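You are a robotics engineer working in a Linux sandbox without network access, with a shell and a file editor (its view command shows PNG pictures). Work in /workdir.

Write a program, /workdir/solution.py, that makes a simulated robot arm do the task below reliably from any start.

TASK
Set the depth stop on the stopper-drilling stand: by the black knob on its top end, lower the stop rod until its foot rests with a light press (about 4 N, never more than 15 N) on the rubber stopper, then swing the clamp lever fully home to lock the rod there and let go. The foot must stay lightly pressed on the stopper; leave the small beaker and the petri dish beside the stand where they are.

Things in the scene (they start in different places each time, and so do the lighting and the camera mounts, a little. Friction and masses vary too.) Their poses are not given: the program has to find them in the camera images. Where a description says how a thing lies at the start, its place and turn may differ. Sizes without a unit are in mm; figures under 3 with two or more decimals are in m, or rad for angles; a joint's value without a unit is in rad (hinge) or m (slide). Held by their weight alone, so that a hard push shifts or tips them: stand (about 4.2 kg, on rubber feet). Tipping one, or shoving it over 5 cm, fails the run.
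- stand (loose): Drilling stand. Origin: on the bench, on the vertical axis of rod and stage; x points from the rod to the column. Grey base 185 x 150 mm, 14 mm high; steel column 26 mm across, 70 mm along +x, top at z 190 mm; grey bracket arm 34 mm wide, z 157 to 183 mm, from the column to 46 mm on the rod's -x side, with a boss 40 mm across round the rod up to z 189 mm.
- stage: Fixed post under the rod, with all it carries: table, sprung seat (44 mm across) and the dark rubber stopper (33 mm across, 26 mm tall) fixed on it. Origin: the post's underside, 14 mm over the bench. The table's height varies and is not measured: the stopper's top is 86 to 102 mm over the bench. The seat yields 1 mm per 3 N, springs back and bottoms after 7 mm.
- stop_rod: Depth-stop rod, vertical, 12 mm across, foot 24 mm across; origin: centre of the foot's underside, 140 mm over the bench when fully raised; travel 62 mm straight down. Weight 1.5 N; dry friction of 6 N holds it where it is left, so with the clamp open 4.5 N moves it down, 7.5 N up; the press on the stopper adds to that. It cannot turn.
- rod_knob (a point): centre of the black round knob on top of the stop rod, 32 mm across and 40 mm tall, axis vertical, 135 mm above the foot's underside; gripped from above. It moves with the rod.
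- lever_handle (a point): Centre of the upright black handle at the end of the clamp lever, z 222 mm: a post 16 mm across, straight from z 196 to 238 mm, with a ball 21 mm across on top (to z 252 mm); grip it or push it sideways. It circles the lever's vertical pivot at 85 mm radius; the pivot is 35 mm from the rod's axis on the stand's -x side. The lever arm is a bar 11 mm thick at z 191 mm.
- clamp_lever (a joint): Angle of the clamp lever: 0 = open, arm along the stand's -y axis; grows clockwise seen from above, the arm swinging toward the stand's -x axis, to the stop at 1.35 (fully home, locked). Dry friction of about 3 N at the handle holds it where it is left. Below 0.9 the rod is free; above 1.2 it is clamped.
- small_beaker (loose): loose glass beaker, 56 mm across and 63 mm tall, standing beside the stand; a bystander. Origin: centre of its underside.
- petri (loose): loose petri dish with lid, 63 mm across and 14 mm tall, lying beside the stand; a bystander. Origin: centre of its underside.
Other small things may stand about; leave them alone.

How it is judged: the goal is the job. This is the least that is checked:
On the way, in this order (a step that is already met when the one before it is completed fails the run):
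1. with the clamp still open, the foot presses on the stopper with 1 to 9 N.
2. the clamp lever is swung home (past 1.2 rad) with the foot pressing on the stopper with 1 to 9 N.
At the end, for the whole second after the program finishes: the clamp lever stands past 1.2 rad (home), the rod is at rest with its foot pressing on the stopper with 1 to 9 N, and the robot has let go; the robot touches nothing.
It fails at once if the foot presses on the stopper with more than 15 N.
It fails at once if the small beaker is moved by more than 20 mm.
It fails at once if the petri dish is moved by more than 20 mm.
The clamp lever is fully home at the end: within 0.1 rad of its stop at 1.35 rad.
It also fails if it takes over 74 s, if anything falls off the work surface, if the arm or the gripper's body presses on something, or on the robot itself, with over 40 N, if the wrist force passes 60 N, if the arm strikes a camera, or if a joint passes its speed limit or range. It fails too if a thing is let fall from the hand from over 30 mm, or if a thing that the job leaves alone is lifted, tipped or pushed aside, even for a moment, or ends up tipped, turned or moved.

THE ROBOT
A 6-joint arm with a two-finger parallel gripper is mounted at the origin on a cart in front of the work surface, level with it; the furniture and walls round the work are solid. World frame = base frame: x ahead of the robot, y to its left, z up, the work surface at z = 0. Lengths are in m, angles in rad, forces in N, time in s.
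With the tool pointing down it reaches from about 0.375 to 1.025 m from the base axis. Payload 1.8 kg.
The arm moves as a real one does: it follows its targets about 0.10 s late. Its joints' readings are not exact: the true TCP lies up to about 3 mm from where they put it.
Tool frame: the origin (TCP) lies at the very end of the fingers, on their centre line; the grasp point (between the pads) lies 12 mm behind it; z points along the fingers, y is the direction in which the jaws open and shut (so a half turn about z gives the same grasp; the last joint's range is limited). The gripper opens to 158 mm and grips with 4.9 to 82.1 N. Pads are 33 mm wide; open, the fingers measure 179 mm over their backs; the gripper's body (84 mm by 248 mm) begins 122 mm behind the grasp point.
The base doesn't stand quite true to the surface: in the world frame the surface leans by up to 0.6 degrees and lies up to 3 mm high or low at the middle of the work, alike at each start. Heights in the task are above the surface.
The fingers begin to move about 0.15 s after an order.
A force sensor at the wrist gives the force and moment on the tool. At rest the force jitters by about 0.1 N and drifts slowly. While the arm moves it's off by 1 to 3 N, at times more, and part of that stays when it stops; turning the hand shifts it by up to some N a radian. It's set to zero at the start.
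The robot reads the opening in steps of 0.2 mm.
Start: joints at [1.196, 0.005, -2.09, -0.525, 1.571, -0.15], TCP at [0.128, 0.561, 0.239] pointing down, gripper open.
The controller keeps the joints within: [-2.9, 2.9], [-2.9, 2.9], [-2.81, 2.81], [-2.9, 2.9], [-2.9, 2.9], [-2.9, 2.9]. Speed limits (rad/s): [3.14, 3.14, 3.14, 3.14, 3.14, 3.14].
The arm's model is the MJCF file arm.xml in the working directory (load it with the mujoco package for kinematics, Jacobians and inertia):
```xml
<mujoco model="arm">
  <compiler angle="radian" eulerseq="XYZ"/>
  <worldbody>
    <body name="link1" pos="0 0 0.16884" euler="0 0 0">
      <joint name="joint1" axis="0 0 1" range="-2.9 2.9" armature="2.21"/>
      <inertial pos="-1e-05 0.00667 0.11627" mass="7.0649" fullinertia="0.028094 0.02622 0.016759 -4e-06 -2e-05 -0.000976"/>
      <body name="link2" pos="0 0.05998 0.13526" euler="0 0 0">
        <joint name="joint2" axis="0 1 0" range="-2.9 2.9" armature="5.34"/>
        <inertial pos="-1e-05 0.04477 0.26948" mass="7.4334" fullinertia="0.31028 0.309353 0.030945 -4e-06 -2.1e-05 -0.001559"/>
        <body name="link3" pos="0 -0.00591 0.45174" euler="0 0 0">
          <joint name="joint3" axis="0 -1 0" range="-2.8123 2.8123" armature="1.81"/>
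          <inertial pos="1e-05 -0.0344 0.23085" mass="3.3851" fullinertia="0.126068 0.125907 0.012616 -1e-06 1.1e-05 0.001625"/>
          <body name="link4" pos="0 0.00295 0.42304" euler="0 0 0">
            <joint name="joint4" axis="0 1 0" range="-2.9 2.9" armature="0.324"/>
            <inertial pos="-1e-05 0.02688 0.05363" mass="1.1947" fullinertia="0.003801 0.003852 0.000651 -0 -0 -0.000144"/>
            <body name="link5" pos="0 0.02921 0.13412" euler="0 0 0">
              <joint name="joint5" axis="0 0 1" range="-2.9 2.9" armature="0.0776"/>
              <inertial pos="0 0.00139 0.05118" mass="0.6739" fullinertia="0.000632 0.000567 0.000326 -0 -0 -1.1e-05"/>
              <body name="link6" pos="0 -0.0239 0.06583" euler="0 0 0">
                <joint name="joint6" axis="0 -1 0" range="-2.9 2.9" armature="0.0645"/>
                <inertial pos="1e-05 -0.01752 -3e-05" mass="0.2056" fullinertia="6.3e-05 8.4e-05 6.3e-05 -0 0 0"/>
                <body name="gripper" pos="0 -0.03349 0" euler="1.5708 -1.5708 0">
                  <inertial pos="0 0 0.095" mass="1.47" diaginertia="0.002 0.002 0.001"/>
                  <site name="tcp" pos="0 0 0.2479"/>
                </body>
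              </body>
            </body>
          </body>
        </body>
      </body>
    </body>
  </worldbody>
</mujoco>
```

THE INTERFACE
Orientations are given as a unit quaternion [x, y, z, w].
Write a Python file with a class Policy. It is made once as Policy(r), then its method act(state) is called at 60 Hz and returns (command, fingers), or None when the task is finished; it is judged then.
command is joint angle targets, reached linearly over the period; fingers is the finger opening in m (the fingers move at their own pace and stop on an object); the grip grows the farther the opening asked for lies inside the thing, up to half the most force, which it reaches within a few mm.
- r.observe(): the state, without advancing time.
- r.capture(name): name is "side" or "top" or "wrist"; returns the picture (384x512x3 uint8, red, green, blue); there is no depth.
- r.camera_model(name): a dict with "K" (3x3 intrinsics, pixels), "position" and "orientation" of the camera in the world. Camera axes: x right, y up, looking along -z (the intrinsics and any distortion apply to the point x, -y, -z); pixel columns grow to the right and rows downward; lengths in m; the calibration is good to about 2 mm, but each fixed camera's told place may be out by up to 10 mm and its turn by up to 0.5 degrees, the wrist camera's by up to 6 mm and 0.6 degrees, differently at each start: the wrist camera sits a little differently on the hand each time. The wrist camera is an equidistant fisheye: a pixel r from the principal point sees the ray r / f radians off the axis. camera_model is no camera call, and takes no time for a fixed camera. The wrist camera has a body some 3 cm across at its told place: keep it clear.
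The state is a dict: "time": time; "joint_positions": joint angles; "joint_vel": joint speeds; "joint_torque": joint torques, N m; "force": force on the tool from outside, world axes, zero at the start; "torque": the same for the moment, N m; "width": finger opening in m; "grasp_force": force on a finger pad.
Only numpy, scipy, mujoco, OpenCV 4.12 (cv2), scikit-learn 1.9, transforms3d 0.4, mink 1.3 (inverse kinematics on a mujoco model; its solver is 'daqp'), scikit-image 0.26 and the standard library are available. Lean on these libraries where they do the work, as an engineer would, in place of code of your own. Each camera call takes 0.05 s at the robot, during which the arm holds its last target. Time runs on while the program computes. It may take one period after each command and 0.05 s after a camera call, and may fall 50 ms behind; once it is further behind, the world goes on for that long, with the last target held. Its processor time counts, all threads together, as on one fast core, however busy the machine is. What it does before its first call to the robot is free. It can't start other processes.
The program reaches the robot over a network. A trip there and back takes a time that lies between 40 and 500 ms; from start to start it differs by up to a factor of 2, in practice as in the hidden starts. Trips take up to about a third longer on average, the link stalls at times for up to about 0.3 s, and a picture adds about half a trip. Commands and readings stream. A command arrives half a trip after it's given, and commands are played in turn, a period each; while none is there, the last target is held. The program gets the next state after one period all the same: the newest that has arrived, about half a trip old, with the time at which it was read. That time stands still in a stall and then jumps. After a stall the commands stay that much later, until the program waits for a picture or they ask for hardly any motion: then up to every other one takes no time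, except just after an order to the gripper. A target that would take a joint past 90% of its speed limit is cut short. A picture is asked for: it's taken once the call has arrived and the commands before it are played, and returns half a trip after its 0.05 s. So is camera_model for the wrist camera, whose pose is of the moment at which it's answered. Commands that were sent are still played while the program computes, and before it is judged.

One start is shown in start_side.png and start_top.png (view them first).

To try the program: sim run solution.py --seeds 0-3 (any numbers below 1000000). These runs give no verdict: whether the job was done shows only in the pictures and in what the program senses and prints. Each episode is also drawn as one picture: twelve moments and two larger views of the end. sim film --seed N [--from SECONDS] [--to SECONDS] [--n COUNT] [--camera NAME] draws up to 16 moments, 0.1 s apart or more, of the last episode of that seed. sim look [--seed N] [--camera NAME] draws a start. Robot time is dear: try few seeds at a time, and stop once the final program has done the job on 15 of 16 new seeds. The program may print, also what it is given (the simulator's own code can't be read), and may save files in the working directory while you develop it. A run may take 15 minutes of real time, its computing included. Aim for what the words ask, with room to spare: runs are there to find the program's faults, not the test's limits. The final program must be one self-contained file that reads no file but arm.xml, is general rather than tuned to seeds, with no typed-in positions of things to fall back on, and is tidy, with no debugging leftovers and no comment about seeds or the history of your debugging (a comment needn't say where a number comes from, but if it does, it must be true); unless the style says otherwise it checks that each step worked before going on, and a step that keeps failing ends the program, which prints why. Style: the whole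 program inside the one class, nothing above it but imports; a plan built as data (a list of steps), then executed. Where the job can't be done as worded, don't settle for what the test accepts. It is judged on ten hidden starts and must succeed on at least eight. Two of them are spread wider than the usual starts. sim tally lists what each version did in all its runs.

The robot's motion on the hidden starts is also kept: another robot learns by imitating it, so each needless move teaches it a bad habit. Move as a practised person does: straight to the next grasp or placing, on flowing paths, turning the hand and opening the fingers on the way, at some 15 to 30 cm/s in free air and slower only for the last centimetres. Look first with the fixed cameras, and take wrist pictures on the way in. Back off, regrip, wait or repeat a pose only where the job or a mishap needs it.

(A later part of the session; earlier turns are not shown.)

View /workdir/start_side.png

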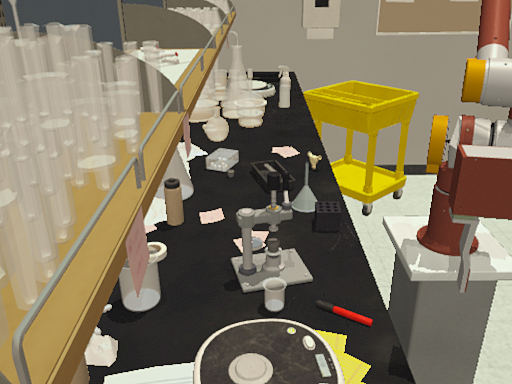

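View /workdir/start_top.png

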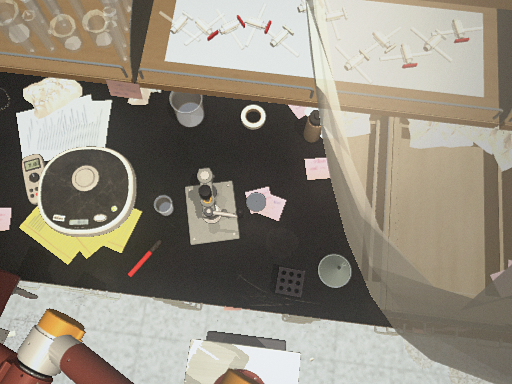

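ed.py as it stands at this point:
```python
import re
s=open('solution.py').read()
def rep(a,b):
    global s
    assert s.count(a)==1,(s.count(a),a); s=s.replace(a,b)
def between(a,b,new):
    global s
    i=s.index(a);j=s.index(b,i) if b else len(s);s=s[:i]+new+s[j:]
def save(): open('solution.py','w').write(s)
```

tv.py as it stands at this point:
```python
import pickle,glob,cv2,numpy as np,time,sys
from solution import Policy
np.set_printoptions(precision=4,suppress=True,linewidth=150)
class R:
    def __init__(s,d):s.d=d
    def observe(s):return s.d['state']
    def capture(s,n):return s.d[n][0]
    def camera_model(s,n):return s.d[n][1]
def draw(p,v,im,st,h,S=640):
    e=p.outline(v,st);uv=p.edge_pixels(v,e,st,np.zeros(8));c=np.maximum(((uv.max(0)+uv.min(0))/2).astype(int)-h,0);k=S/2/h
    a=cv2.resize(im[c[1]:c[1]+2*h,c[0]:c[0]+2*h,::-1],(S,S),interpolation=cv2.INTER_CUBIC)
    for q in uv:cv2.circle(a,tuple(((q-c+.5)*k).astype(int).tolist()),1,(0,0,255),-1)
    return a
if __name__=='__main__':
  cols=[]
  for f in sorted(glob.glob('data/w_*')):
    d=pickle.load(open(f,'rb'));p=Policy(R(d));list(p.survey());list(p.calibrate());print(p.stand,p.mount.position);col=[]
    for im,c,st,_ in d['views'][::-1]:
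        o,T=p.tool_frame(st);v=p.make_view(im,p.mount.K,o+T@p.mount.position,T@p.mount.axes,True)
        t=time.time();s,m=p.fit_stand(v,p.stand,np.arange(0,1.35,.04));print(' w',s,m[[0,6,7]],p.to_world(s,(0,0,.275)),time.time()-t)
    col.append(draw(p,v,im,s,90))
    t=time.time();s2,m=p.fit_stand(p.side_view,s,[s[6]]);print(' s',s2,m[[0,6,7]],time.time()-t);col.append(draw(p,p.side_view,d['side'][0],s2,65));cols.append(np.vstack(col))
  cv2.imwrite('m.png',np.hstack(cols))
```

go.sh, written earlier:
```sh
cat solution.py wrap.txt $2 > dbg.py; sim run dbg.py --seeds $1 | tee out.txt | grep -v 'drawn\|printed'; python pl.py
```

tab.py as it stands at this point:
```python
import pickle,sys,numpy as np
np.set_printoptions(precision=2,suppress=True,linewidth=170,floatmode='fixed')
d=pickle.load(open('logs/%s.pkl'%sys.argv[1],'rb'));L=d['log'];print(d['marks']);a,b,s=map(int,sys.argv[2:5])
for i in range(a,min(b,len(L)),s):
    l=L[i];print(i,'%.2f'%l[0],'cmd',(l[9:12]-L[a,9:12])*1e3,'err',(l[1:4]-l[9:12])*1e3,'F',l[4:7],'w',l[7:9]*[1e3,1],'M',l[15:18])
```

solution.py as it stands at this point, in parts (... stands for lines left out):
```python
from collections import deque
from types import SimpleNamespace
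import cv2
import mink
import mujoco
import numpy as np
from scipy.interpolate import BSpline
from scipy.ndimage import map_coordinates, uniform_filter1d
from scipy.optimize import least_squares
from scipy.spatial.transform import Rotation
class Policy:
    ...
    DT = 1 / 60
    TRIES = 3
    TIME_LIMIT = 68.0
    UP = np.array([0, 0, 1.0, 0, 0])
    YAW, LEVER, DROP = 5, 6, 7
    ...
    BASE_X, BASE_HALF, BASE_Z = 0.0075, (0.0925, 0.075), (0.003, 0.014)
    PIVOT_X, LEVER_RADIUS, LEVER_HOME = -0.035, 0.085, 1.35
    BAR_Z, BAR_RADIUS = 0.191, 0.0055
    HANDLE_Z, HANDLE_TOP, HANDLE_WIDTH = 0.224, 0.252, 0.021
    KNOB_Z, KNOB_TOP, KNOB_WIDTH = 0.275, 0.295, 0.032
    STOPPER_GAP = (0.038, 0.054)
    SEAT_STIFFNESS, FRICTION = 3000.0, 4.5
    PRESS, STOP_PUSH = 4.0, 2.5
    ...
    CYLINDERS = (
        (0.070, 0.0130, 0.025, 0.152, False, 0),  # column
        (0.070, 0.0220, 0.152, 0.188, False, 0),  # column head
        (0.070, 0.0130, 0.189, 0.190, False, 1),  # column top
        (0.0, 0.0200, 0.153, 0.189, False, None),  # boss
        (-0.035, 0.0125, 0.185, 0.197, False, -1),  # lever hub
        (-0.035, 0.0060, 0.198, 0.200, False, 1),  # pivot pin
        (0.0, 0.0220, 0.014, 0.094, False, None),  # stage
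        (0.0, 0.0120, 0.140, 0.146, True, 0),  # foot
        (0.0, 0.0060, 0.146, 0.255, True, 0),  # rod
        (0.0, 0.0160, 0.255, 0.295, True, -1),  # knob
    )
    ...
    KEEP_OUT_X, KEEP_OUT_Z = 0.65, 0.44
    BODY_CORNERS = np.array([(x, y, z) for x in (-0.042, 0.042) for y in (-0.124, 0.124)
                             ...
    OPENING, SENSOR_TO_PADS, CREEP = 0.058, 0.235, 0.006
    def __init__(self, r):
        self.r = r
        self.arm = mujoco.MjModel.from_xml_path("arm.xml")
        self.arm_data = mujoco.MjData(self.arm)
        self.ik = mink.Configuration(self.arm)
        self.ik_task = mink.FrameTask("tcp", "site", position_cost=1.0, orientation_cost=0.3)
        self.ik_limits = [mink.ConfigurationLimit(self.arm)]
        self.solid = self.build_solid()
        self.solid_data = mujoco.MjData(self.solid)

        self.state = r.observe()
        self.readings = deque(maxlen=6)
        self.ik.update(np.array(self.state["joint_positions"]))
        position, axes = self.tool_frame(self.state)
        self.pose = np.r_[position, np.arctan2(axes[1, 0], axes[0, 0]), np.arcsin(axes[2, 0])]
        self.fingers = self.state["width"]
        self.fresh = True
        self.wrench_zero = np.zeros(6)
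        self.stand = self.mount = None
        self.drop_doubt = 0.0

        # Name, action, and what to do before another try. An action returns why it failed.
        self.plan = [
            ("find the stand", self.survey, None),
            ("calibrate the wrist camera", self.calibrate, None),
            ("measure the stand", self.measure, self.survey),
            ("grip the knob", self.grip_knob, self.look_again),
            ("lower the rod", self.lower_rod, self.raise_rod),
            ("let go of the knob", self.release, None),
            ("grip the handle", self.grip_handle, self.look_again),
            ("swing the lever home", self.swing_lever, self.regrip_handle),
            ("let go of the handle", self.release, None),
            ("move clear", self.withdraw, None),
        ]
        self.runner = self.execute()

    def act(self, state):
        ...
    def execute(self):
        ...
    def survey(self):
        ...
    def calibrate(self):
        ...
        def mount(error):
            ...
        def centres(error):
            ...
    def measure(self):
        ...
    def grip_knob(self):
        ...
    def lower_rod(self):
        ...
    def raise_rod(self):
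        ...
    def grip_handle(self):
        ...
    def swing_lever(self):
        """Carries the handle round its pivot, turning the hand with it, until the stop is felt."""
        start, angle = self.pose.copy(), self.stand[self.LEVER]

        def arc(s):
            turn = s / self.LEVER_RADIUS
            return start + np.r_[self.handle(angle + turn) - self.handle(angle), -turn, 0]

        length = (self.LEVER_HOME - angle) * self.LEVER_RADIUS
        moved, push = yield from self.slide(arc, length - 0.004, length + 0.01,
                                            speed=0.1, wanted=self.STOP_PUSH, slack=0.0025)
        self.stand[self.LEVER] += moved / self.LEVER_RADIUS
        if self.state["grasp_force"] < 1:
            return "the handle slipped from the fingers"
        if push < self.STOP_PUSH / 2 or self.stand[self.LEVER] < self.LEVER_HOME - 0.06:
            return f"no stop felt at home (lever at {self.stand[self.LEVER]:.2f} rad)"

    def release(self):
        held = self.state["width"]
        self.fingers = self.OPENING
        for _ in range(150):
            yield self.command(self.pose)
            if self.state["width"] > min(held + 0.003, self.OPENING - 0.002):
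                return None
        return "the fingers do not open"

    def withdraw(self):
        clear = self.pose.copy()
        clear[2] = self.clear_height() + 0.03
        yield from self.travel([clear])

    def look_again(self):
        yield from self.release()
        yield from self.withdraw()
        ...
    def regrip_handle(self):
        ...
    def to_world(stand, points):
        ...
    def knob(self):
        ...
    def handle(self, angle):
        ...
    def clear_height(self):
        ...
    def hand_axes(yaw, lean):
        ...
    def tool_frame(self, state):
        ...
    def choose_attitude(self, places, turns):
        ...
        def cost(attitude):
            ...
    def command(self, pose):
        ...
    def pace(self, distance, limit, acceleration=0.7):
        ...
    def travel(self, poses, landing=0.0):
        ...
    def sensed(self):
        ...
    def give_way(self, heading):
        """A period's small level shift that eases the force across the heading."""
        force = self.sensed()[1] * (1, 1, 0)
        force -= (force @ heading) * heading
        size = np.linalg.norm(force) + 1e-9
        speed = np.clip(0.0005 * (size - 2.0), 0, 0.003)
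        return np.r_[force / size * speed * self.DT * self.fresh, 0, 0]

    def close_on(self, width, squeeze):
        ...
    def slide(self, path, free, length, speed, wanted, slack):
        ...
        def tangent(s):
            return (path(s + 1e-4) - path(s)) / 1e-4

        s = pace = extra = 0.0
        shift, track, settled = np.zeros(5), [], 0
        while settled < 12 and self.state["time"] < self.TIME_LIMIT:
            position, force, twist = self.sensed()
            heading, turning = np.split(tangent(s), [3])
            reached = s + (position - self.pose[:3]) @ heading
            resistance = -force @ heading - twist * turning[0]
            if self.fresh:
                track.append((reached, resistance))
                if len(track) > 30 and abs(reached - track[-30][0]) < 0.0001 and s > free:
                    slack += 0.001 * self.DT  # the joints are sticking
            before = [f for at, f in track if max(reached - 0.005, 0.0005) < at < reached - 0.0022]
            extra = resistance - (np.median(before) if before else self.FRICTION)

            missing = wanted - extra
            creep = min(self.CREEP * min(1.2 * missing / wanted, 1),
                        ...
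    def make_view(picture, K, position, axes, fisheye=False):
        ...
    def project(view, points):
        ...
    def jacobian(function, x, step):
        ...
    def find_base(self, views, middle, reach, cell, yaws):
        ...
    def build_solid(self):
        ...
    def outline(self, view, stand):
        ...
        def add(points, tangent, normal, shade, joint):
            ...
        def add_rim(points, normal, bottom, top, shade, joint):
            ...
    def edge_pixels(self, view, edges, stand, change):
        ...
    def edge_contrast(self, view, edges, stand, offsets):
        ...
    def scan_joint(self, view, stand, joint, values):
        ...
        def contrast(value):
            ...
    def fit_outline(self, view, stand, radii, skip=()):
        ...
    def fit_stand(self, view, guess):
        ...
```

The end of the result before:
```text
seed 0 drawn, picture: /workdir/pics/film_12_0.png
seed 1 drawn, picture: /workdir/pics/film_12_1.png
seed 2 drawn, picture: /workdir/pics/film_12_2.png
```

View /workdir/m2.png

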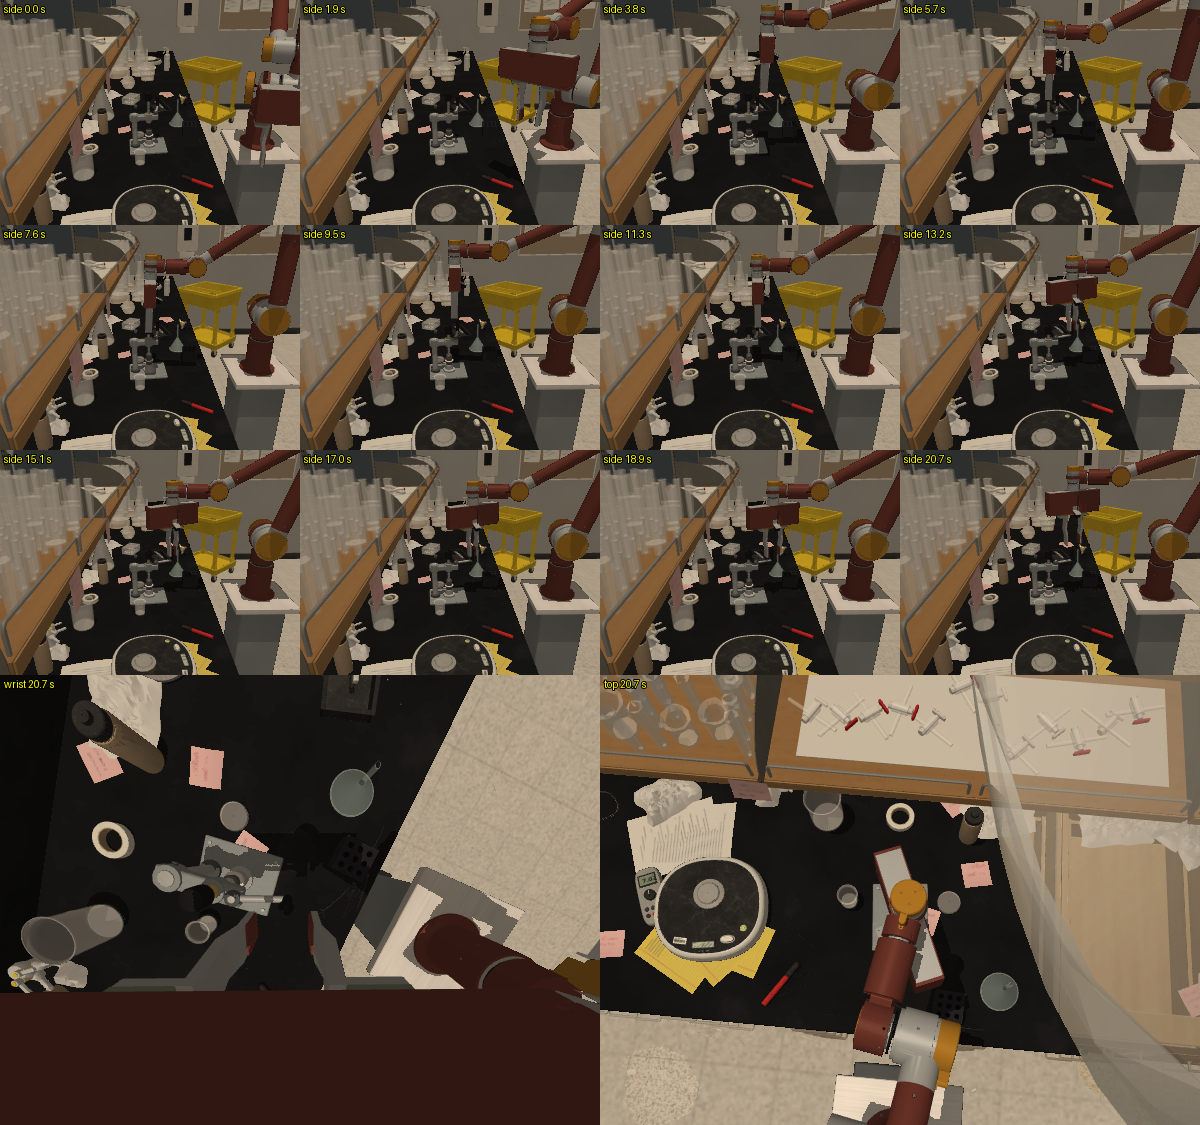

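```bash
cd /workdir; cat > e3.py <<'E'
from ed import *
rep('''        moved, push = yield from self.slide(arc, length - 0.004, length + 0.01,
                                            speed=0.1, wanted=self.STOP_PUSH, slack=0.0025)''','''        # The wrist flexes under the clamp's drag, so the target runs some millimetres ahead.
        moved, push = yield from self.slide(arc, length + 0.001, length + 0.014,
                                            speed=0.1, wanted=self.STOP_PUSH, slack=0.008)''')
rep("4.0, 2.5\n","4.0, 2.2\n")
rep("(size - 2.0), 0, 0.003)","(size - 2.0), 0, 0.0015)")
rep("min(1.2 * missing / wanted, 1)","min(1.1 * missing / wanted, 1)")
between("    def release","    def withdraw",'''    def release(self):
        """Opens the fingers while taking the strain off the arm, so that it does not spring."""
        held, start = self.state["width"], self.pose.copy()
        strain = np.r_[self.sensed()[0] - start[:3], 0, 0]
        self.fingers = self.OPENING
        for tick in range(1, 150):
            yield self.command(start + strain * min(tick / 8, 1))
            if tick >= 8 and self.state["width"] > min(held + 0.003, self.OPENING - 0.002):
                return None
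        return "the fingers do not open"

''')
save()
E
python e3.py; sh go.sh 2,23,25,43,53
```

View /workdir/m.png

```text
seed 2: ran (17.71 s, 0.2 s of it while the program computed)
  peaks (forces smoothed over 0.04 s; joint_speed as a share of its limit): {'wrist_N': 17.64, 'joint_speed': 0.48}
    fit [0.5148, -0.0919, -0.0094, 0.0035, -0.0038, -0.4858, 0.1468, 0.0096] [182.  36.  50.]
    fit [0.5042, -0.099, -0.0014, 0.0096, -0.0053, -0.4888, 0.1309, 0.0119] [128.  25.  17.]
    slide 4.10N t 5.8-9.2 att [0. 0.] drop 0.0479 lever 0.131 w 0.0313 41
    slide 4.00N t 12.1-15.4 att [0. 0.] drop 0.0472 lever 1.366 w 0.0195 19
    Depth stop set and locked.
    logs/3984.pkl
seed 23: ran (23.12 s, 0.2 s of it while the program computed)
  peaks (forces smoothed over 0.04 s; joint_speed as a share of its limit): {'wrist_N': 20.02, 'joint_speed': 0.46}
    fit [0.6118, 0.0724, -0.0036, 0.0033, -0.0023, -0.2116, 0.0785, 0.0066] [186.  33.  65.]
    fit [0.6085, 0.0831, -0.0006, 0.0092, -0.001, -0.219, 0.0579, 0.0108] [149.  18.  30.]
    slide 3.73N t 5.5-13.9 att [0.   0.24] drop 0.0571 lever 0.058 w 0.0313 41
    slide 2.51N t 16.8-20.8 att [0. 0.] drop 0.0528 lever 1.334 w 0.0193 17
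    Depth stop set and locked.
    logs/4112.pkl
seed 25: ran (16.7 s, 0.23 s of it while the program computed)
  peaks (forces smoothed over 0.04 s; joint_speed as a share of its limit): {'wrist_N': 9.22, 'joint_speed': 0.38}
    fit [0.4455, -0.1178, -0.0007, 0.0036, -0.0063, 0.0706, 0.0511, 0.0104] [167.  31.  55.]
    fit [0.4558, -0.1215, -0.0006, 0.0083, -0.0137, 0.07, 0.0432, 0.0157] [141.  22.  29.]
    slide 4.19N t 5.9-9.4 att [0. 0.] drop 0.0482 lever 0.043 w 0.0313 41
    slide 5.01N t 12.2-14.4 att [0. 0.] drop 0.0484 lever 1.358 w 0.0195 23
    Depth stop set and locked.
    logs/4051.pkl
seed 43: ran (17.52 s, 0.23 s of it while the program computed)
  peaks (forces smoothed over 0.04 s; joint_speed as a share of its limit): {'wrist_N': 9.73, 'joint_speed': 0.38}
    fit [0.5448, -0.0459, -0.0002, 0.0019, -0.0058, 0.7565, 0.1684, 0.0029] [185.  15.  44.]
    fit [0.5586, -0.0357, -0.0018, -0.0032, -0.0123, 0.7789, 0.1364, 0.0069] [133.  20.  40.]
    slide 4.24N t 6.0-9.9 att [0. 0.] drop 0.0498 lever 0.136 w 0.0313 41
    slide 3.06N t 12.8-15.1 att [0.   0.12] drop 0.0503 lever 1.366 w 0.0193 18
    Depth stop set and locked.
    logs/3935.pkl
seed 53: ran (15.52 s, 0.25 s of it while the program computed)
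  peaks (forces smoothed over 0.04 s; joint_speed as a share of its limit): {'wrist_N': 9.57, 'joint_speed': 0.36}
    fit [0.4487, 0.0867, 0.0028, 0.0028, -0.0075, 0.8598, 1.0424, 0.0074] [173.  27.  43.]
    fit [0.4577, 0.1011, -0.0012, 0.0, -0.0177, 0.8618, 0.0603, 0.0131] [134.  18.  39.]
    slide 4.18N t 5.3-8.2 att [0. 0.] drop 0.0434 lever 0.060 w 0.0313 41
    slide 5.27N t 11.1-13.2 att [0. 0.] drop 0.0446 lever 1.354 w 0.0193 17
    Depth stop set and locked.
    logs/3935.pkl
5 run
```

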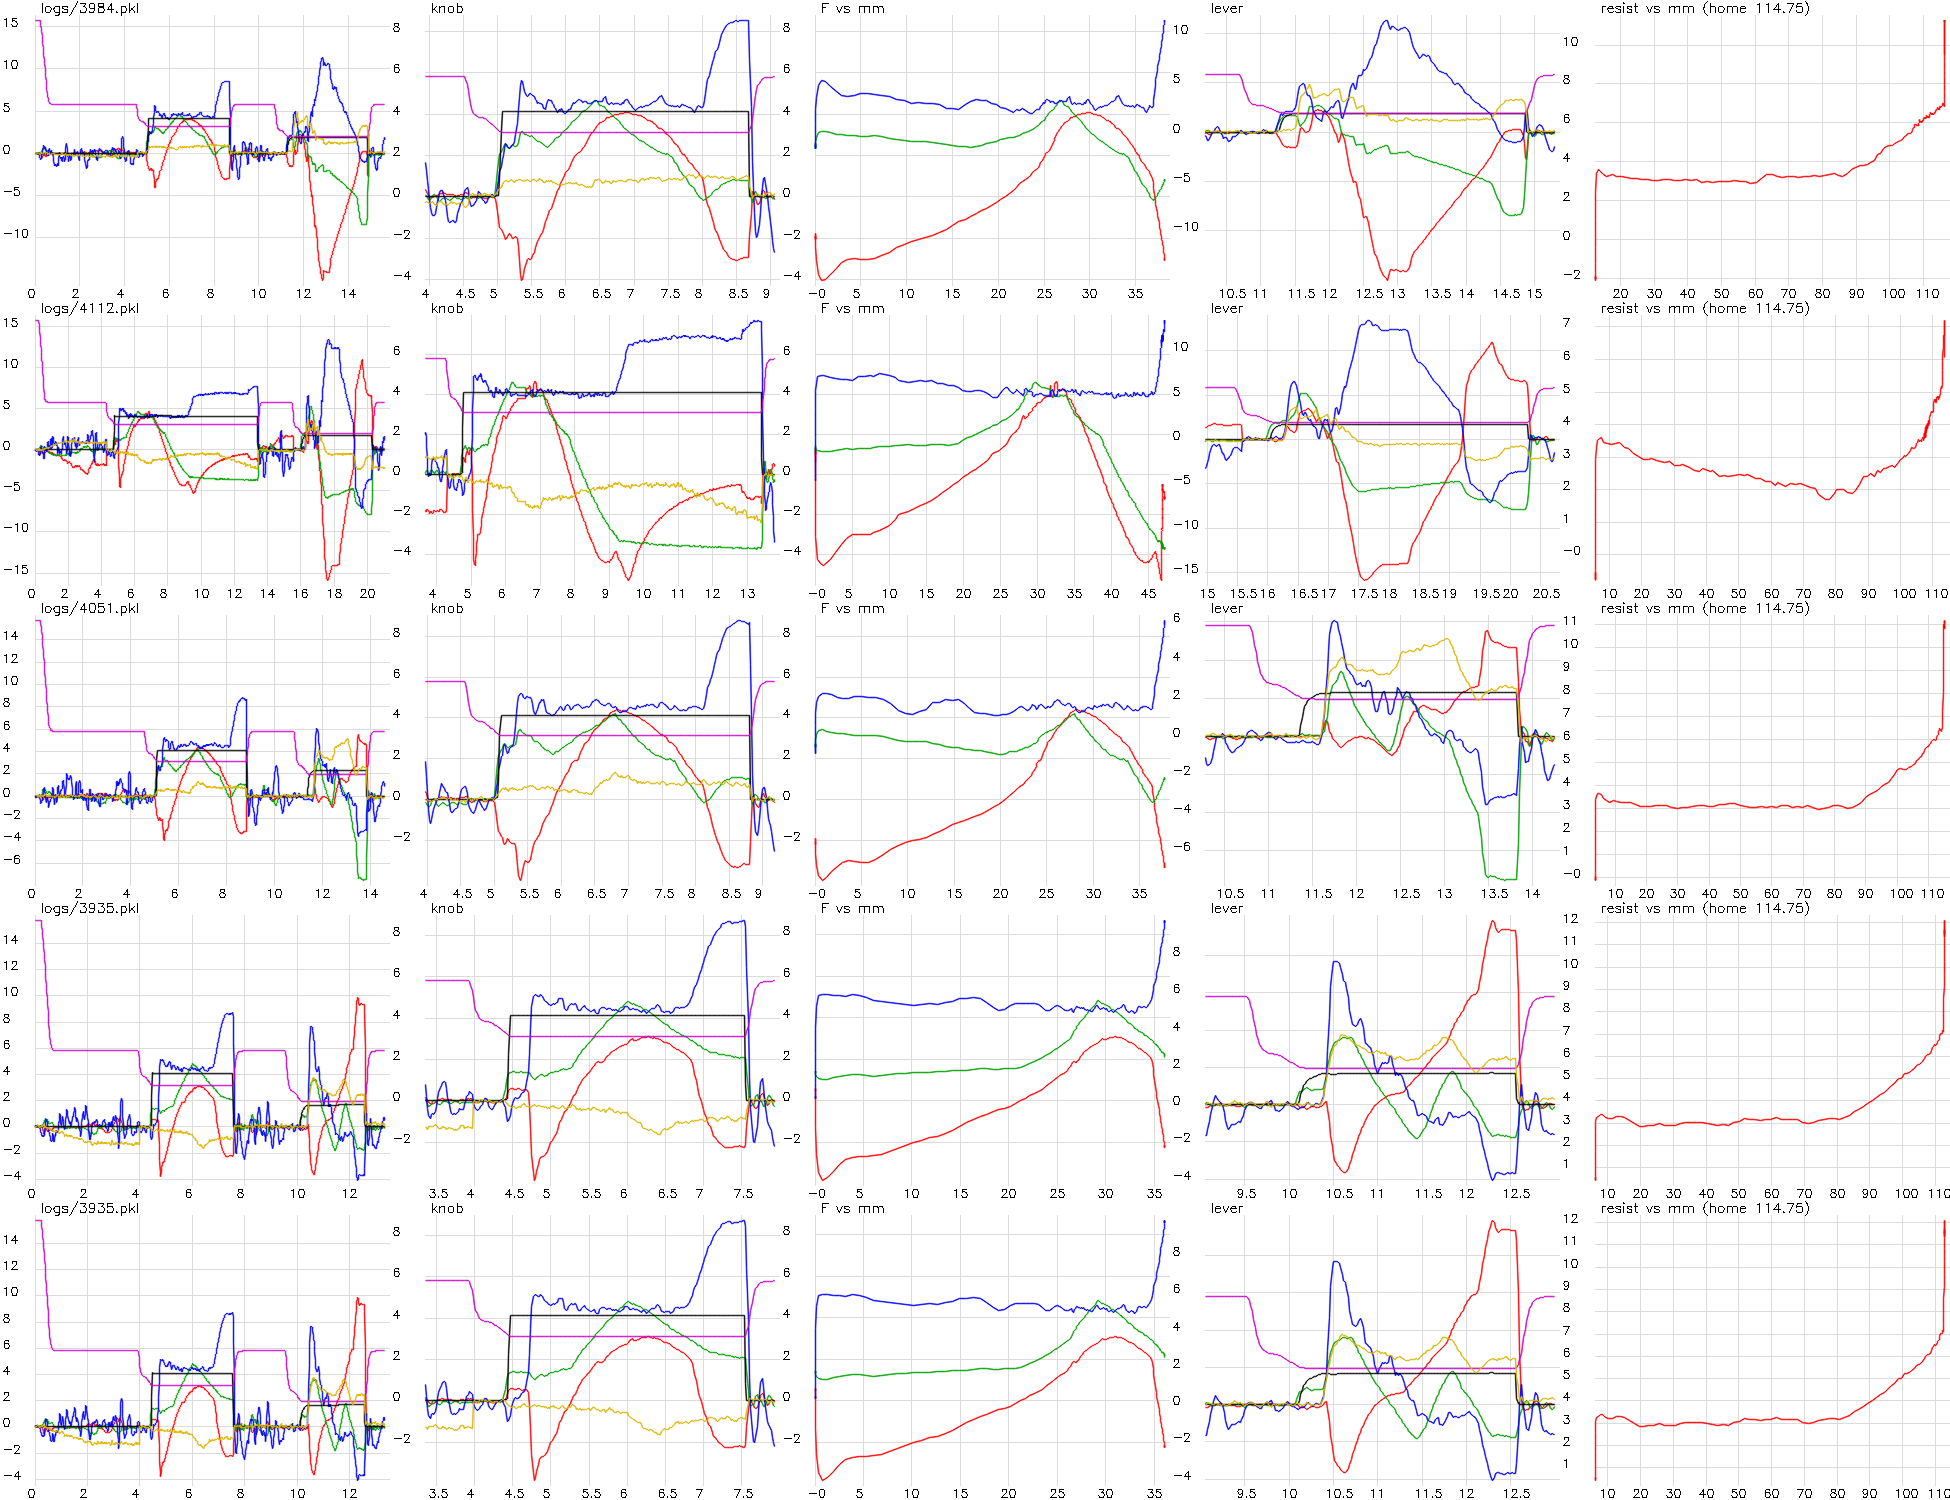

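```bash
cd /workdir; sed -i 's#//20000#//100#' wrap.txt; cat > j.py <<'E'
from tv import *
import mujoco
np.set_printoptions(precision=1,floatmode='fixed',linewidth=200)
d=pickle.load(open('logs/%s.pkl'%sys.argv[1],'rb'));L=d['log'];m=dict(d['marks'])
p=Policy(R({'state':dict(joint_positions=L[0,18:24],width=.1)}));Q=np.array([p.command(l[9:14])[0] for l in L])
print(m)
for a,b,s in((m['lower the rod'],m['grip the handle']+20,18),(m['swing the lever home'],m['move clear']+10,9)):
  for i in range(a,b,s):
    l=L[i];p.tool_frame(dict(joint_positions=l[18:24]));mujoco.mj_comPos(p.arm,p.arm_data);J=np.zeros((3,6));Jr=J.copy();mujoco.mj_jacSite(p.arm,p.arm_data,J,Jr,0)
    print(i,'cmd',(l[9:12]-L[a,9:12])*1e3,'e',(l[1:4]-L[i-11,9:12])*1e3,'eq',(l[18:24]-Q[i-11])*1e3,'tau',J.T@l[24:27]+Jr[2]*l[27],'F',l[24:27])
E
python j.py 4112; python j.py 3984 | tail -26
```

```text
{'find the stand': 0, 'calibrate the wrist camera': 0, 'measure the stand': 1, 'grip the knob': 163, 'lower the rod': 290, 'let go of the knob': 793, 'grip the handle': 807, 'swing the lever home': 968, 'let go of the handle': 1206, 'move clear': 1220}
290 cmd [0.0 0.0 0.0] e [0.4 0.4 0.4] eq [-0.6 -0.0  0.3 -0.8  2.6  0.1] tau [ 0.8  0.1  0.1 -0.1  0.4  0.0] F [ 0.6  1.5 -0.3]
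308 cmd [-0.1  0.0 -9.9] e [0.7 0.5 0.4] eq [-0.4  0.4 -1.0 -4.6  2.4  0.2] tau [ 1.0 -2.8  0.9 -0.2  0.3  0.0] F [-4.3  1.2  4.9]
326 cmd [ -0.2   0.1 -22.5] e [ 0.8  0.5 -0.4] eq [-0.6  2.1 -1.0 -5.4  2.8  0.1] tau [ 1.0 -2.7  2.2 -0.9  0.5  0.0] F [-1.1  1.5  4.6]
344 cmd [ -0.2   0.1 -28.0] e [0.8 0.5 0.1] eq [-0.5  1.2  0.2 -2.8  2.4  0.1] tau [ 1.5 -2.8  3.4 -1.6  0.9  0.0] F [1.6 2.8 4.4]
362 cmd [  0.0   0.4 -29.6] e [0.6 0.3 0.5] eq [-0.5  0.3  0.4 -1.5  2.0 -0.1] tau [ 2.2 -2.8  4.0 -1.8  1.2  0.1] F [2.8 4.0 4.3]
380 cmd [  0.3   0.8 -31.4] e [ 0.4 -0.0  0.1] eq [-0.2  0.4  0.2 -1.1  0.4 -0.5] tau [ 2.3 -2.7  4.3 -2.0  1.3  0.1] F [3.7 4.4 4.0]
398 cmd [  0.4   0.9 -32.7] e [ 0.2 -0.2  0.8] eq [-0.2 -1.2  0.9  1.7 -0.3 -0.8] tau [ 2.0 -2.7  4.6 -2.1  1.2  0.1] F [4.3 4.1 4.0]
416 cmd [  0.7   1.2 -34.1] e [-0.0 -0.4  0.8] eq [-0.4 -1.7  0.5  1.8 -0.3 -1.1] tau [ 1.9 -2.9  4.7 -2.2  1.2  0.1] F [4.2 3.9 4.3]
434 cmd [  1.0   1.5 -35.8] e [-0.3 -0.6  0.6] eq [-0.5 -1.8  0.3  2.6 -1.1 -0.6] tau [ 1.6 -2.8  4.4 -2.0  1.0  0.1] F [3.6 3.3 4.3]
452 cmd [  1.2   1.7 -37.6] e [-0.5 -0.8  0.4] eq [-0.4 -1.8  0.2  3.2 -2.0 -0.3] tau [ 1.2 -2.6  3.5 -1.6  0.7  0.1] F [2.0 2.5 4.1]
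470 cmd [  1.3   1.7 -39.4] e [-0.6 -0.9  0.3] eq [-0.2 -1.8  0.3  3.7 -2.5 -0.2] tau [ 1.1 -2.5  2.4 -1.1  0.6  0.1] F [0.1 1.9 4.0]
488 cmd [  1.3   1.7 -41.2] e [-0.5 -0.9  0.3] eq [-0.3 -1.7  0.4  3.6 -2.2 -0.1] tau [ 0.3 -2.2  1.4 -0.6  0.1  0.1] F [-1.6  0.4  3.9]
506 cmd [  1.2   1.7 -43.0] e [-0.4 -0.8  0.3] eq [-0.3 -1.6  0.5  3.4 -1.9 -0.1] tau [-0.3 -2.2  0.7 -0.3 -0.3  0.1] F [-3.1 -0.8  4.1]
524 cmd [  0.9   1.6 -44.8] e [-0.2 -0.7  0.5] eq [-0.3 -1.4  0.8  3.2 -1.8  0.0] tau [-0.8 -2.1  0.1 -0.0 -0.6  0.0] F [-4.2 -1.9  4.0]
542 cmd [  0.5   1.4 -46.4] e [ 0.1 -0.5  0.8] eq [-0.1 -1.3  1.4  2.9 -1.5  0.2] tau [-1.4 -2.1  0.0 -0.0 -0.9  0.0] F [-4.3 -2.7  4.0]
560 cmd [  0.2   1.1 -47.5] e [ 0.5 -0.2  1.2] eq [ 0.3 -1.1  1.6  1.6 -1.3  0.6] tau [-1.7 -2.6  0.5 -0.2 -1.0  0.0] F [-4.4 -3.3  5.0]
578 cmd [ -0.2   0.9 -47.6] e [0.9 0.0 1.3] eq [ 0.8 -0.4  1.4 -0.9 -1.4  1.1] tau [-1.7 -3.5  1.1 -0.5 -1.0  0.0] F [-5.0 -3.4  6.5]
596 cmd [ -0.5   0.6 -47.6] e [1.2 0.3 1.3] eq [ 1.2  0.3  1.5 -2.3 -1.5  1.6] tau [-1.8 -3.8  2.0 -0.9 -1.1  0.0] F [-3.5 -3.4  6.7]
614 cmd [ -0.8   0.3 -47.7] e [1.5 0.6 1.2] eq [ 1.7  1.1  1.9 -2.9 -1.5  2.1] tau [-1.9 -3.9  2.5 -1.2 -1.1  0.1] F [-2.7 -3.4  6.8]
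632 cmd [ -1.0   0.0 -48.0] e [1.7 0.9 1.5] eq [ 2.3  1.2  2.2 -3.4 -1.6  2.6] tau [-2.0 -3.9  2.8 -1.3 -1.1  0.0] F [-2.1 -3.5  6.8]
650 cmd [ -1.1  -0.2 -48.3] e [1.9 1.1 1.7] eq [ 2.7  1.0  2.4 -3.6 -1.7  3.1] tau [-2.1 -4.1  3.1 -1.4 -1.1  0.0] F [-1.7 -3.5  6.9]
668 cmd [ -1.2  -0.5 -48.6] e [2.0 1.4 2.0] eq [ 3.2  0.8  2.6 -3.8 -1.7  3.3] tau [-2.1 -4.1  3.3 -1.5 -1.1  0.1] F [-1.4 -3.5  6.9]
686 cmd [ -1.3  -0.7 -48.9] e [2.1 1.6 2.3] eq [ 3.7  0.5  2.7 -4.0 -1.8  3.4] tau [-2.1 -4.1  3.4 -1.6 -1.1  0.1] F [-1.1 -3.5  6.9]
704 cmd [ -1.4  -1.0 -49.1] e [2.2 1.9 2.6] eq [ 4.1  0.1  2.8 -4.0 -1.9  3.6] tau [-2.2 -4.2  3.5 -1.6 -1.1  0.1] F [-0.9 -3.6  7.0]
722 cmd [ -1.4  -1.2 -49.5] e [2.2 2.1 2.9] eq [ 4.6 -0.2  2.9 -4.2 -2.0  3.7] tau [-2.3 -4.1  3.6 -1.7 -1.1  0.1] F [-0.7 -3.6  6.9]
740 cmd [ -1.5  -1.5 -49.8] e [2.3 2.4 3.2] eq [ 5.0 -0.7  2.9 -4.2 -2.0  4.0] tau [-2.3 -4.1  3.6 -1.7 -1.1  0.1] F [-0.6 -3.7  6.8]
758 cmd [ -1.5  -1.7 -50.1] e [2.3 2.7 3.6] eq [ 5.5 -1.2  3.0 -4.2 -2.1  4.2] tau [-2.3 -4.1  3.7 -1.7 -1.2  0.1] F [-0.5 -3.7  6.9]
776 cmd [ -1.6  -2.0 -50.4] e [2.4 2.9 3.6] eq [ 5.9 -1.0  3.1 -4.5 -2.2  4.4] tau [-2.3 -4.3  3.7 -1.7 -1.2  0.1] F [-1.0 -3.7  7.3]
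794 cmd [ -1.0  -1.4 -49.5] e [2.5 3.2 3.7] eq [ 6.4 -1.1  3.3 -4.5 -2.3  4.5] tau [-2.4 -4.6  3.8 -1.8 -1.2  0.2] F [-1.1 -3.7  7.7]
812 cmd [  0.9   1.1 -46.0] e [-3.0  2.8 -3.6] eq [ 1.9  1.1 -7.9 -6.1  5.2 -0.8] tau [ 0.3  1.1 -1.1  0.5  0.1 -0.0] F [-0.2  0.4 -1.8]
968 cmd [0.0 0.0 0.0] e [ 0.0  0.8 -0.0] eq [ 0.2 -0.1 -0.1  0.0  2.3  0.0] tau [ 1.0 -0.1 -0.1  0.1  0.6 -0.0] F [-0.3  1.9  0.3]
977 cmd [-5.7  1.9 -0.0] e [-0.0  0.8 -0.1] eq [ 0.4 -0.2 -0.5 -0.5  1.9  3.1] tau [ 1.2 -0.4  0.5 -0.2  0.7 -0.0] F [0.4 2.2 0.8]
986 cmd [-18.3   7.7   0.0] e [-0.0  0.6 -0.2] eq [-0.5 -0.7 -2.3 -3.2  2.8 32.0] tau [ 1.9 -3.6  3.8 -1.4  0.9 -0.3] F [0.7 2.9 6.5]
995 cmd [-30.5  16.3   0.0] e [-0.0  0.4 -0.3] eq [-2.6 -1.5 -3.7 -4.9  5.8 41.9] tau [ 3.0 -1.7  2.9 -1.3  1.7 -0.2] F [3.3 5.2 2.8]
1004 cmd [-41.1  27.0   0.1] e [ 0.6 -0.1 -0.2] eq [-2.6 -0.6 -3.6 -7.4  4.2 41.0] tau [ 2.4 -1.1  2.2 -1.1  1.4 -0.2] F [2.9 4.3 1.7]
1013 cmd [-49.6  39.3   0.2] e [ 1.2 -1.2 -0.2] eq [-2.7  0.5 -3.3 -9.5  1.0 42.0] tau [ 1.1 -0.7  1.5 -0.8  0.6 -0.2] F [2.0 1.8 1.1]
1022 cmd [-56.0  52.8   0.3] e [ 1.4 -2.2 -0.2] eq [-2.5  1.4 -2.3 -9.0 -2.8 43.2] tau [ 0.1 -0.5  0.9 -0.4  0.0 -0.1] F [0.8 0.0 0.8]
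1031 cmd [-59.6  65.2   0.4] e [ 1.6 -3.6 -0.3] eq [-2.7  2.5 -1.2 -8.1 -7.2 41.7] tau [-0.8 -1.3  0.2  0.3 -0.7 -0.1] F [-3.0 -2.0  3.1]
1040 cmd [-61.2  74.6   0.5] e [ 1.8 -5.8 -0.4] eq [ -4.6   3.2  -0.3  -6.7 -11.5  29.2] tau [-1.5 -2.9 -0.4  1.1 -1.4 -0.1] F [-8.7 -4.3  7.3]
1049 cmd [-61.7  79.8   0.5] e [ 1.8 -7.8 -0.5] eq [ -7.2   3.0  -0.2  -5.3 -13.9  11.1] tau [-1.8 -4.6 -0.8  1.9 -1.9  0.0] F [-14.1  -5.8  11.7]
1058 cmd [-62.0  82.2   0.5] e [ 1.5 -8.2 -0.5] eq [ -8.2   2.1  -0.9  -4.9 -13.7   4.3] tau [-1.7 -5.2 -0.9  2.1 -1.9  0.0] F [-15.8  -5.8  13.3]
1067 cmd [-62.2  83.0   0.5] e [ 1.4 -8.4 -0.5] eq [ -8.9   1.7  -1.3  -5.0 -13.4  -0.1] tau [-1.6 -5.1 -0.5  1.9 -1.8  0.1] F [-14.8  -5.6  12.9]
1076 cmd [-62.4  83.0   0.5] e [ 1.6 -8.8 -0.5] eq [ -9.7   1.7  -1.3  -5.1 -13.2  -4.9] tau [-1.6 -4.9 -0.5  1.8 -1.7  0.1] F [-14.1  -5.5  12.3]
1085 cmd [-62.6  83.1   0.5] e [ 1.8 -8.7 -0.5] eq [ -9.5   2.3  -0.9  -5.2 -13.2  -3.4] tau [-1.6 -4.9 -0.5  1.8 -1.7  0.0] F [-14.1  -5.5  12.4]
1094 cmd [-62.9  83.2   0.5] e [ 2.0 -8.7 -0.5] eq [ -9.6   2.8  -0.5  -5.4 -13.1  -3.6] tau [-1.6 -4.9 -0.5  1.8 -1.7  0.1] F [-14.0  -5.4  12.3]
1103 cmd [-63.1  83.3   0.5] e [ 2.2 -8.7 -0.5] eq [ -9.6   3.1  -0.2  -5.5 -13.0  -3.3] tau [-1.7 -3.9 -0.7  1.6 -1.7  0.0] F [-11.8  -5.3  10.0]
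1112 cmd [-63.3  83.5   0.5] e [ 2.3 -8.6 -0.5] eq [ -9.7   3.3  -0.2  -6.0 -12.8  -3.0] tau [-1.7 -3.4 -0.4  1.3 -1.6  0.0] F [-9.9 -5.1  8.6]
1121 cmd [-63.5  83.6   0.6] e [ 2.5 -8.6 -0.5] eq [ -9.8   3.5  -0.1  -6.4 -12.6  -3.2] tau [-1.9 -2.9 -0.1  0.9 -1.6  0.0] F [-7.9 -5.0  7.2]
1130 cmd [-63.7  83.9   0.6] e [ 2.6 -8.6 -0.5] eq [ -9.8   3.8   0.0  -6.7 -12.5  -2.7] tau [-2.0 -2.4  0.2  0.6 -1.5  0.0] F [-5.9 -4.9  6.0]
1139 cmd [-63.9  84.2   0.6] e [ 2.8 -8.6 -0.5] eq [ -9.9   4.0   0.1  -7.1 -12.4  -2.7] tau [-2.1 -1.9  0.4  0.3 -1.5  0.0] F [-4.1 -4.8  4.6]
1148 cmd [-64.0  84.4   0.6] e [ 2.9 -8.6 -0.4] eq [-10.0   4.3   0.3  -7.4 -12.3  -2.5] tau [-2.1 -1.5  0.6  0.1 -1.4  0.0] F [-2.6 -4.7  3.4]
1157 cmd [-63.9  85.0   0.6] e [ 2.7 -7.5 -0.4] eq [ -8.0   4.0   0.2  -7.2 -11.8   0.3] tau [-3.6  1.1  1.3 -1.2 -1.8  0.2] F [ 6.1 -6.1 -3.3]
1166 cmd [-63.7  85.9   0.6] e [ 2.6 -7.1 -0.3] eq [ -6.8   3.8   0.0  -7.4 -12.5   2.6] tau [-4.2  2.0  1.4 -1.5 -2.0  0.2] F [ 8.6 -6.7 -5.5]
1175 cmd [-63.4  86.8   0.6] e [ 2.3 -7.1 -0.3] eq [ -6.7   2.9  -0.8  -7.4 -12.6   2.2] tau [-4.4  2.4  1.5 -1.7 -2.1  0.2] F [ 9.9 -6.8 -6.5]
1184 cmd [-63.1  87.7   0.6] e [ 1.8 -7.2 -0.3] eq [ -6.9   1.8  -1.6  -7.2 -12.7   1.4] tau [-4.4  2.1  1.9 -1.9 -2.1  0.2] F [10.1 -6.9 -6.0]
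1193 cmd [-62.9  88.2   0.6] e [ 1.3 -7.5 -0.4] eq [ -6.8   0.5  -2.6  -6.7 -13.7   1.4] tau [-4.5  1.6  1.6 -1.5 -2.3  0.1] F [ 7.9 -7.6 -4.5]
1202 cmd [-62.6  88.2   0.6] e [ 0.9 -7.8 -0.4] eq [ -7.2  -0.5  -3.5  -6.4 -14.0  -2.0] tau [-4.5  1.3  1.4 -1.3 -2.4  0.1] F [ 6.8 -7.9 -3.8]
1211 cmd [-62.2  82.4   0.3] e [ 0.7 -7.8 -0.4] eq [ -7.2  -1.1  -3.9  -6.3 -14.0  -1.9] tau [-4.5  1.2  1.4 -1.2 -2.4  0.1] F [ 6.5 -7.9 -3.6]
1220 cmd [-62.0  80.5   0.2] e [ 0.2 -1.6 -0.3] eq [-3.0 -0.9 -3.1 -4.9 -0.5 -0.5] tau [-1.3 -0.4  0.7 -0.3 -0.6  0.2] F [ 0.7 -2.0  0.6]
1229 cmd [-62.0  80.5   3.3] e [-0.5  1.8 -0.5] eq [ 3.4 -0.1 -2.0 -2.8  0.4  1.7] tau [-0.3 -0.1  0.3 -0.1 -0.0  0.2] F [ 0.3 -0.1  0.3]
540 cmd [  0.7   1.0 -20.8] e [-2.6  1.7 -4.1] eq [ 1.8  2.8 -4.5  0.8 -0.8  2.0] tau [ 0.0  0.6 -0.6  0.2  0.0 -0.0] F [ 0.1  0.0 -1.2]
681 cmd [0.0 0.0 0.0] e [ 0.1  0.3 -0.1] eq [ 0.1  0.0 -0.0  0.2  1.0 -0.0] tau [ 0.5 -0.7  0.1  0.2  0.2 -0.0] F [-1.4  1.7  2.0]
690 cmd [-4.8  3.7 -0.0] e [ 0.1  0.3 -0.1] eq [ 0.1 -0.0 -0.2 -0.0  1.0  1.5] tau [ 0.5 -0.9  0.3  0.2  0.2 -0.0] F [-1.5  1.7  2.5]
699 cmd [-14.7  13.3  -0.1] e [ 0.6 -0.1 -0.1] eq [-0.7  0.2 -1.6 -4.4  1.7 24.7] tau [ 0.9 -1.9  2.1 -0.7  0.3 -0.4] F [-0.1  1.3  4.5]
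708 cmd [-23.4  25.5  -0.1] e [ 0.8 -0.7 -0.1] eq [-3.5 -0.4 -3.0 -7.5  4.4 31.5] tau [ 1.7 -0.8  1.3 -0.5  1.0 -0.3] F [2.2 2.7 1.7]
717 cmd [-29.9  39.0  -0.0] e [ 0.9 -1.1  0.0] eq [-3.7 -0.1 -2.7 -7.5  3.4 30.6] tau [ 1.4 -0.9  1.5 -0.6  0.9 -0.3] F [1.9 2.2 2.1]
726 cmd [-34.0  53.4   0.0] e [ 0.8 -1.5  0.1] eq [-3.3  0.4 -2.1 -7.3  1.2 31.1] tau [ 0.9 -1.2  1.4 -0.4  0.3 -0.4] F [-0.3  1.4  3.1]
735 cmd [-35.4  67.9   0.1] e [ 0.8 -2.3  0.1] eq [-3.1  1.5 -1.4 -7.7 -1.6 32.8] tau [-0.0 -1.0  0.8 -0.1 -0.4 -0.3] F [-1.9 -0.3  2.7]
744 cmd [-35.0  79.4   0.2] e [ 0.6 -3.7  0.1] eq [-3.8  2.8 -0.6 -7.6 -5.3 27.3] tau [-0.8 -1.5  0.7  0.3 -1.1 -0.2] F [-5.2 -1.3  4.6]
753 cmd [-33.9  87.1   0.2] e [ 0.2 -5.4  0.1] eq [-5.5  3.5 -0.1 -7.3 -9.0 18.2] tau [-1.4 -1.9  0.4  0.8 -1.7 -0.1] F [-8.6 -2.2  6.5]
762 cmd [-33.3  90.9   0.2] e [-0.2 -6.7  0.0] eq [ -7.5   3.6   0.2  -6.3 -11.1   6.1] tau [-1.5 -2.7 -0.1  1.5 -2.0 -0.1] F [-12.9  -1.7   9.4]
771 cmd [-33.0  92.6   0.3] e [-0.4 -7.1 -0.0] eq [ -8.5   3.4   0.2  -5.8 -11.5   0.1] tau [-1.4 -3.3  0.1  1.8 -2.1 -0.1] F [-15.0  -1.3  11.4]
780 cmd [-33.1  93.1   0.3] e [-0.5 -7.6 -0.0] eq [ -9.2   3.5   0.1  -6.0 -12.1  -1.7] tau [-1.7 -3.0  0.1  1.6 -2.2 -0.1] F [-14.0  -2.1  10.4]
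789 cmd [-33.1  93.9   0.3] e [-0.3 -7.6 -0.0] eq [ -9.2   3.9   0.3  -6.3 -12.0  -1.0] tau [-1.6 -3.0  0.1  1.6 -2.2 -0.1] F [-14.0  -2.0  10.4]
798 cmd [-33.1  94.8   0.3] e [-0.2 -7.6  0.0] eq [ -9.5   3.8   0.3  -6.6 -11.4  -1.6] tau [-1.7 -2.2 -0.3  1.4 -2.1 -0.1] F [-11.6  -2.6   7.7]
807 cmd [-33.0  95.6   0.3] e [-0.1 -7.5 -0.0] eq [ -9.4   3.9   0.1  -7.1 -11.2  -1.1] tau [-1.7 -2.3  0.3  1.0 -2.0 -0.1] F [-10.3  -2.9   7.8]
816 cmd [-33.0  96.6   0.3] e [ 0.0 -7.5  0.0] eq [ -9.4   4.0   0.1  -7.5 -10.9  -0.8] tau [-1.7 -1.8  0.1  0.9 -1.9 -0.1] F [-9.0 -3.2  6.2]
825 cmd [-32.9  97.5   0.3] e [ 0.2 -7.5  0.0] eq [ -9.4   4.2   0.1  -7.8 -10.7  -0.9] tau [-1.7 -1.7  0.4  0.7 -1.9 -0.1] F [-7.8 -3.5  5.6]
834 cmd [-32.8  98.4   0.3] e [ 0.3 -7.5  0.0] eq [ -9.5   4.3   0.1  -8.1 -10.6  -0.8] tau [-1.8 -1.5  0.5  0.5 -1.8 -0.1] F [-6.5 -3.9  4.8]
843 cmd [-32.7  99.3   0.3] e [ 0.4 -7.5  0.0] eq [ -9.5   4.5   0.1  -8.4 -10.4  -0.8] tau [-1.9 -1.2  0.5  0.3 -1.8 -0.1] F [-5.2 -4.2  3.7]
852 cmd [-32.4 100.2   0.3] e [ 0.4 -7.5  0.0] eq [ -9.6   4.5   0.1  -8.6 -10.3  -0.8] tau [-2.0 -0.9  0.6  0.1 -1.8 -0.1] F [-4.0 -4.7  2.8]
861 cmd [-32.1 101.0   0.3] e [ 0.4 -7.5  0.0] eq [ -9.7   4.2  -0.2  -8.6 -10.2  -0.8] tau [-2.0 -0.7  0.8 -0.2 -1.7 -0.1] F [-2.6 -5.1  1.9]
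870 cmd [-31.9 101.4   0.3] e [ 0.1 -8.1  0.1] eq [-10.1   3.6  -0.5  -8.6 -12.2  -1.8] tau [-2.7 -0.1  0.9 -0.6 -2.2 -0.2] F [-0.7 -7.3 -0.2]
879 cmd [-31.8 101.3   0.3] e [-0.2 -8.6  0.1] eq [-10.8   3.2  -0.7  -8.5 -13.0  -4.9] tau [-3.0  0.1  1.0 -0.8 -2.4 -0.3] F [ 0.2 -8.4 -1.0]
888 cmd [-32.1  92.7   0.4] e [-0.2 -8.6  0.1] eq [-10.9   3.0  -0.8  -8.4 -13.0  -4.5] tau [-3.0  0.1  1.0 -0.8 -2.4 -0.3] F [ 0.2 -8.4 -0.9]
897 cmd [-32.1  92.7   0.6] e [ 0.1 -1.4 -0.6] eq [-1.8  0.4 -2.9 -6.2 -1.9  1.1] tau [ 0.0  0.1 -0.1  0.0  0.0 -0.0] F [ 0.1  0.0 -0.3]
```

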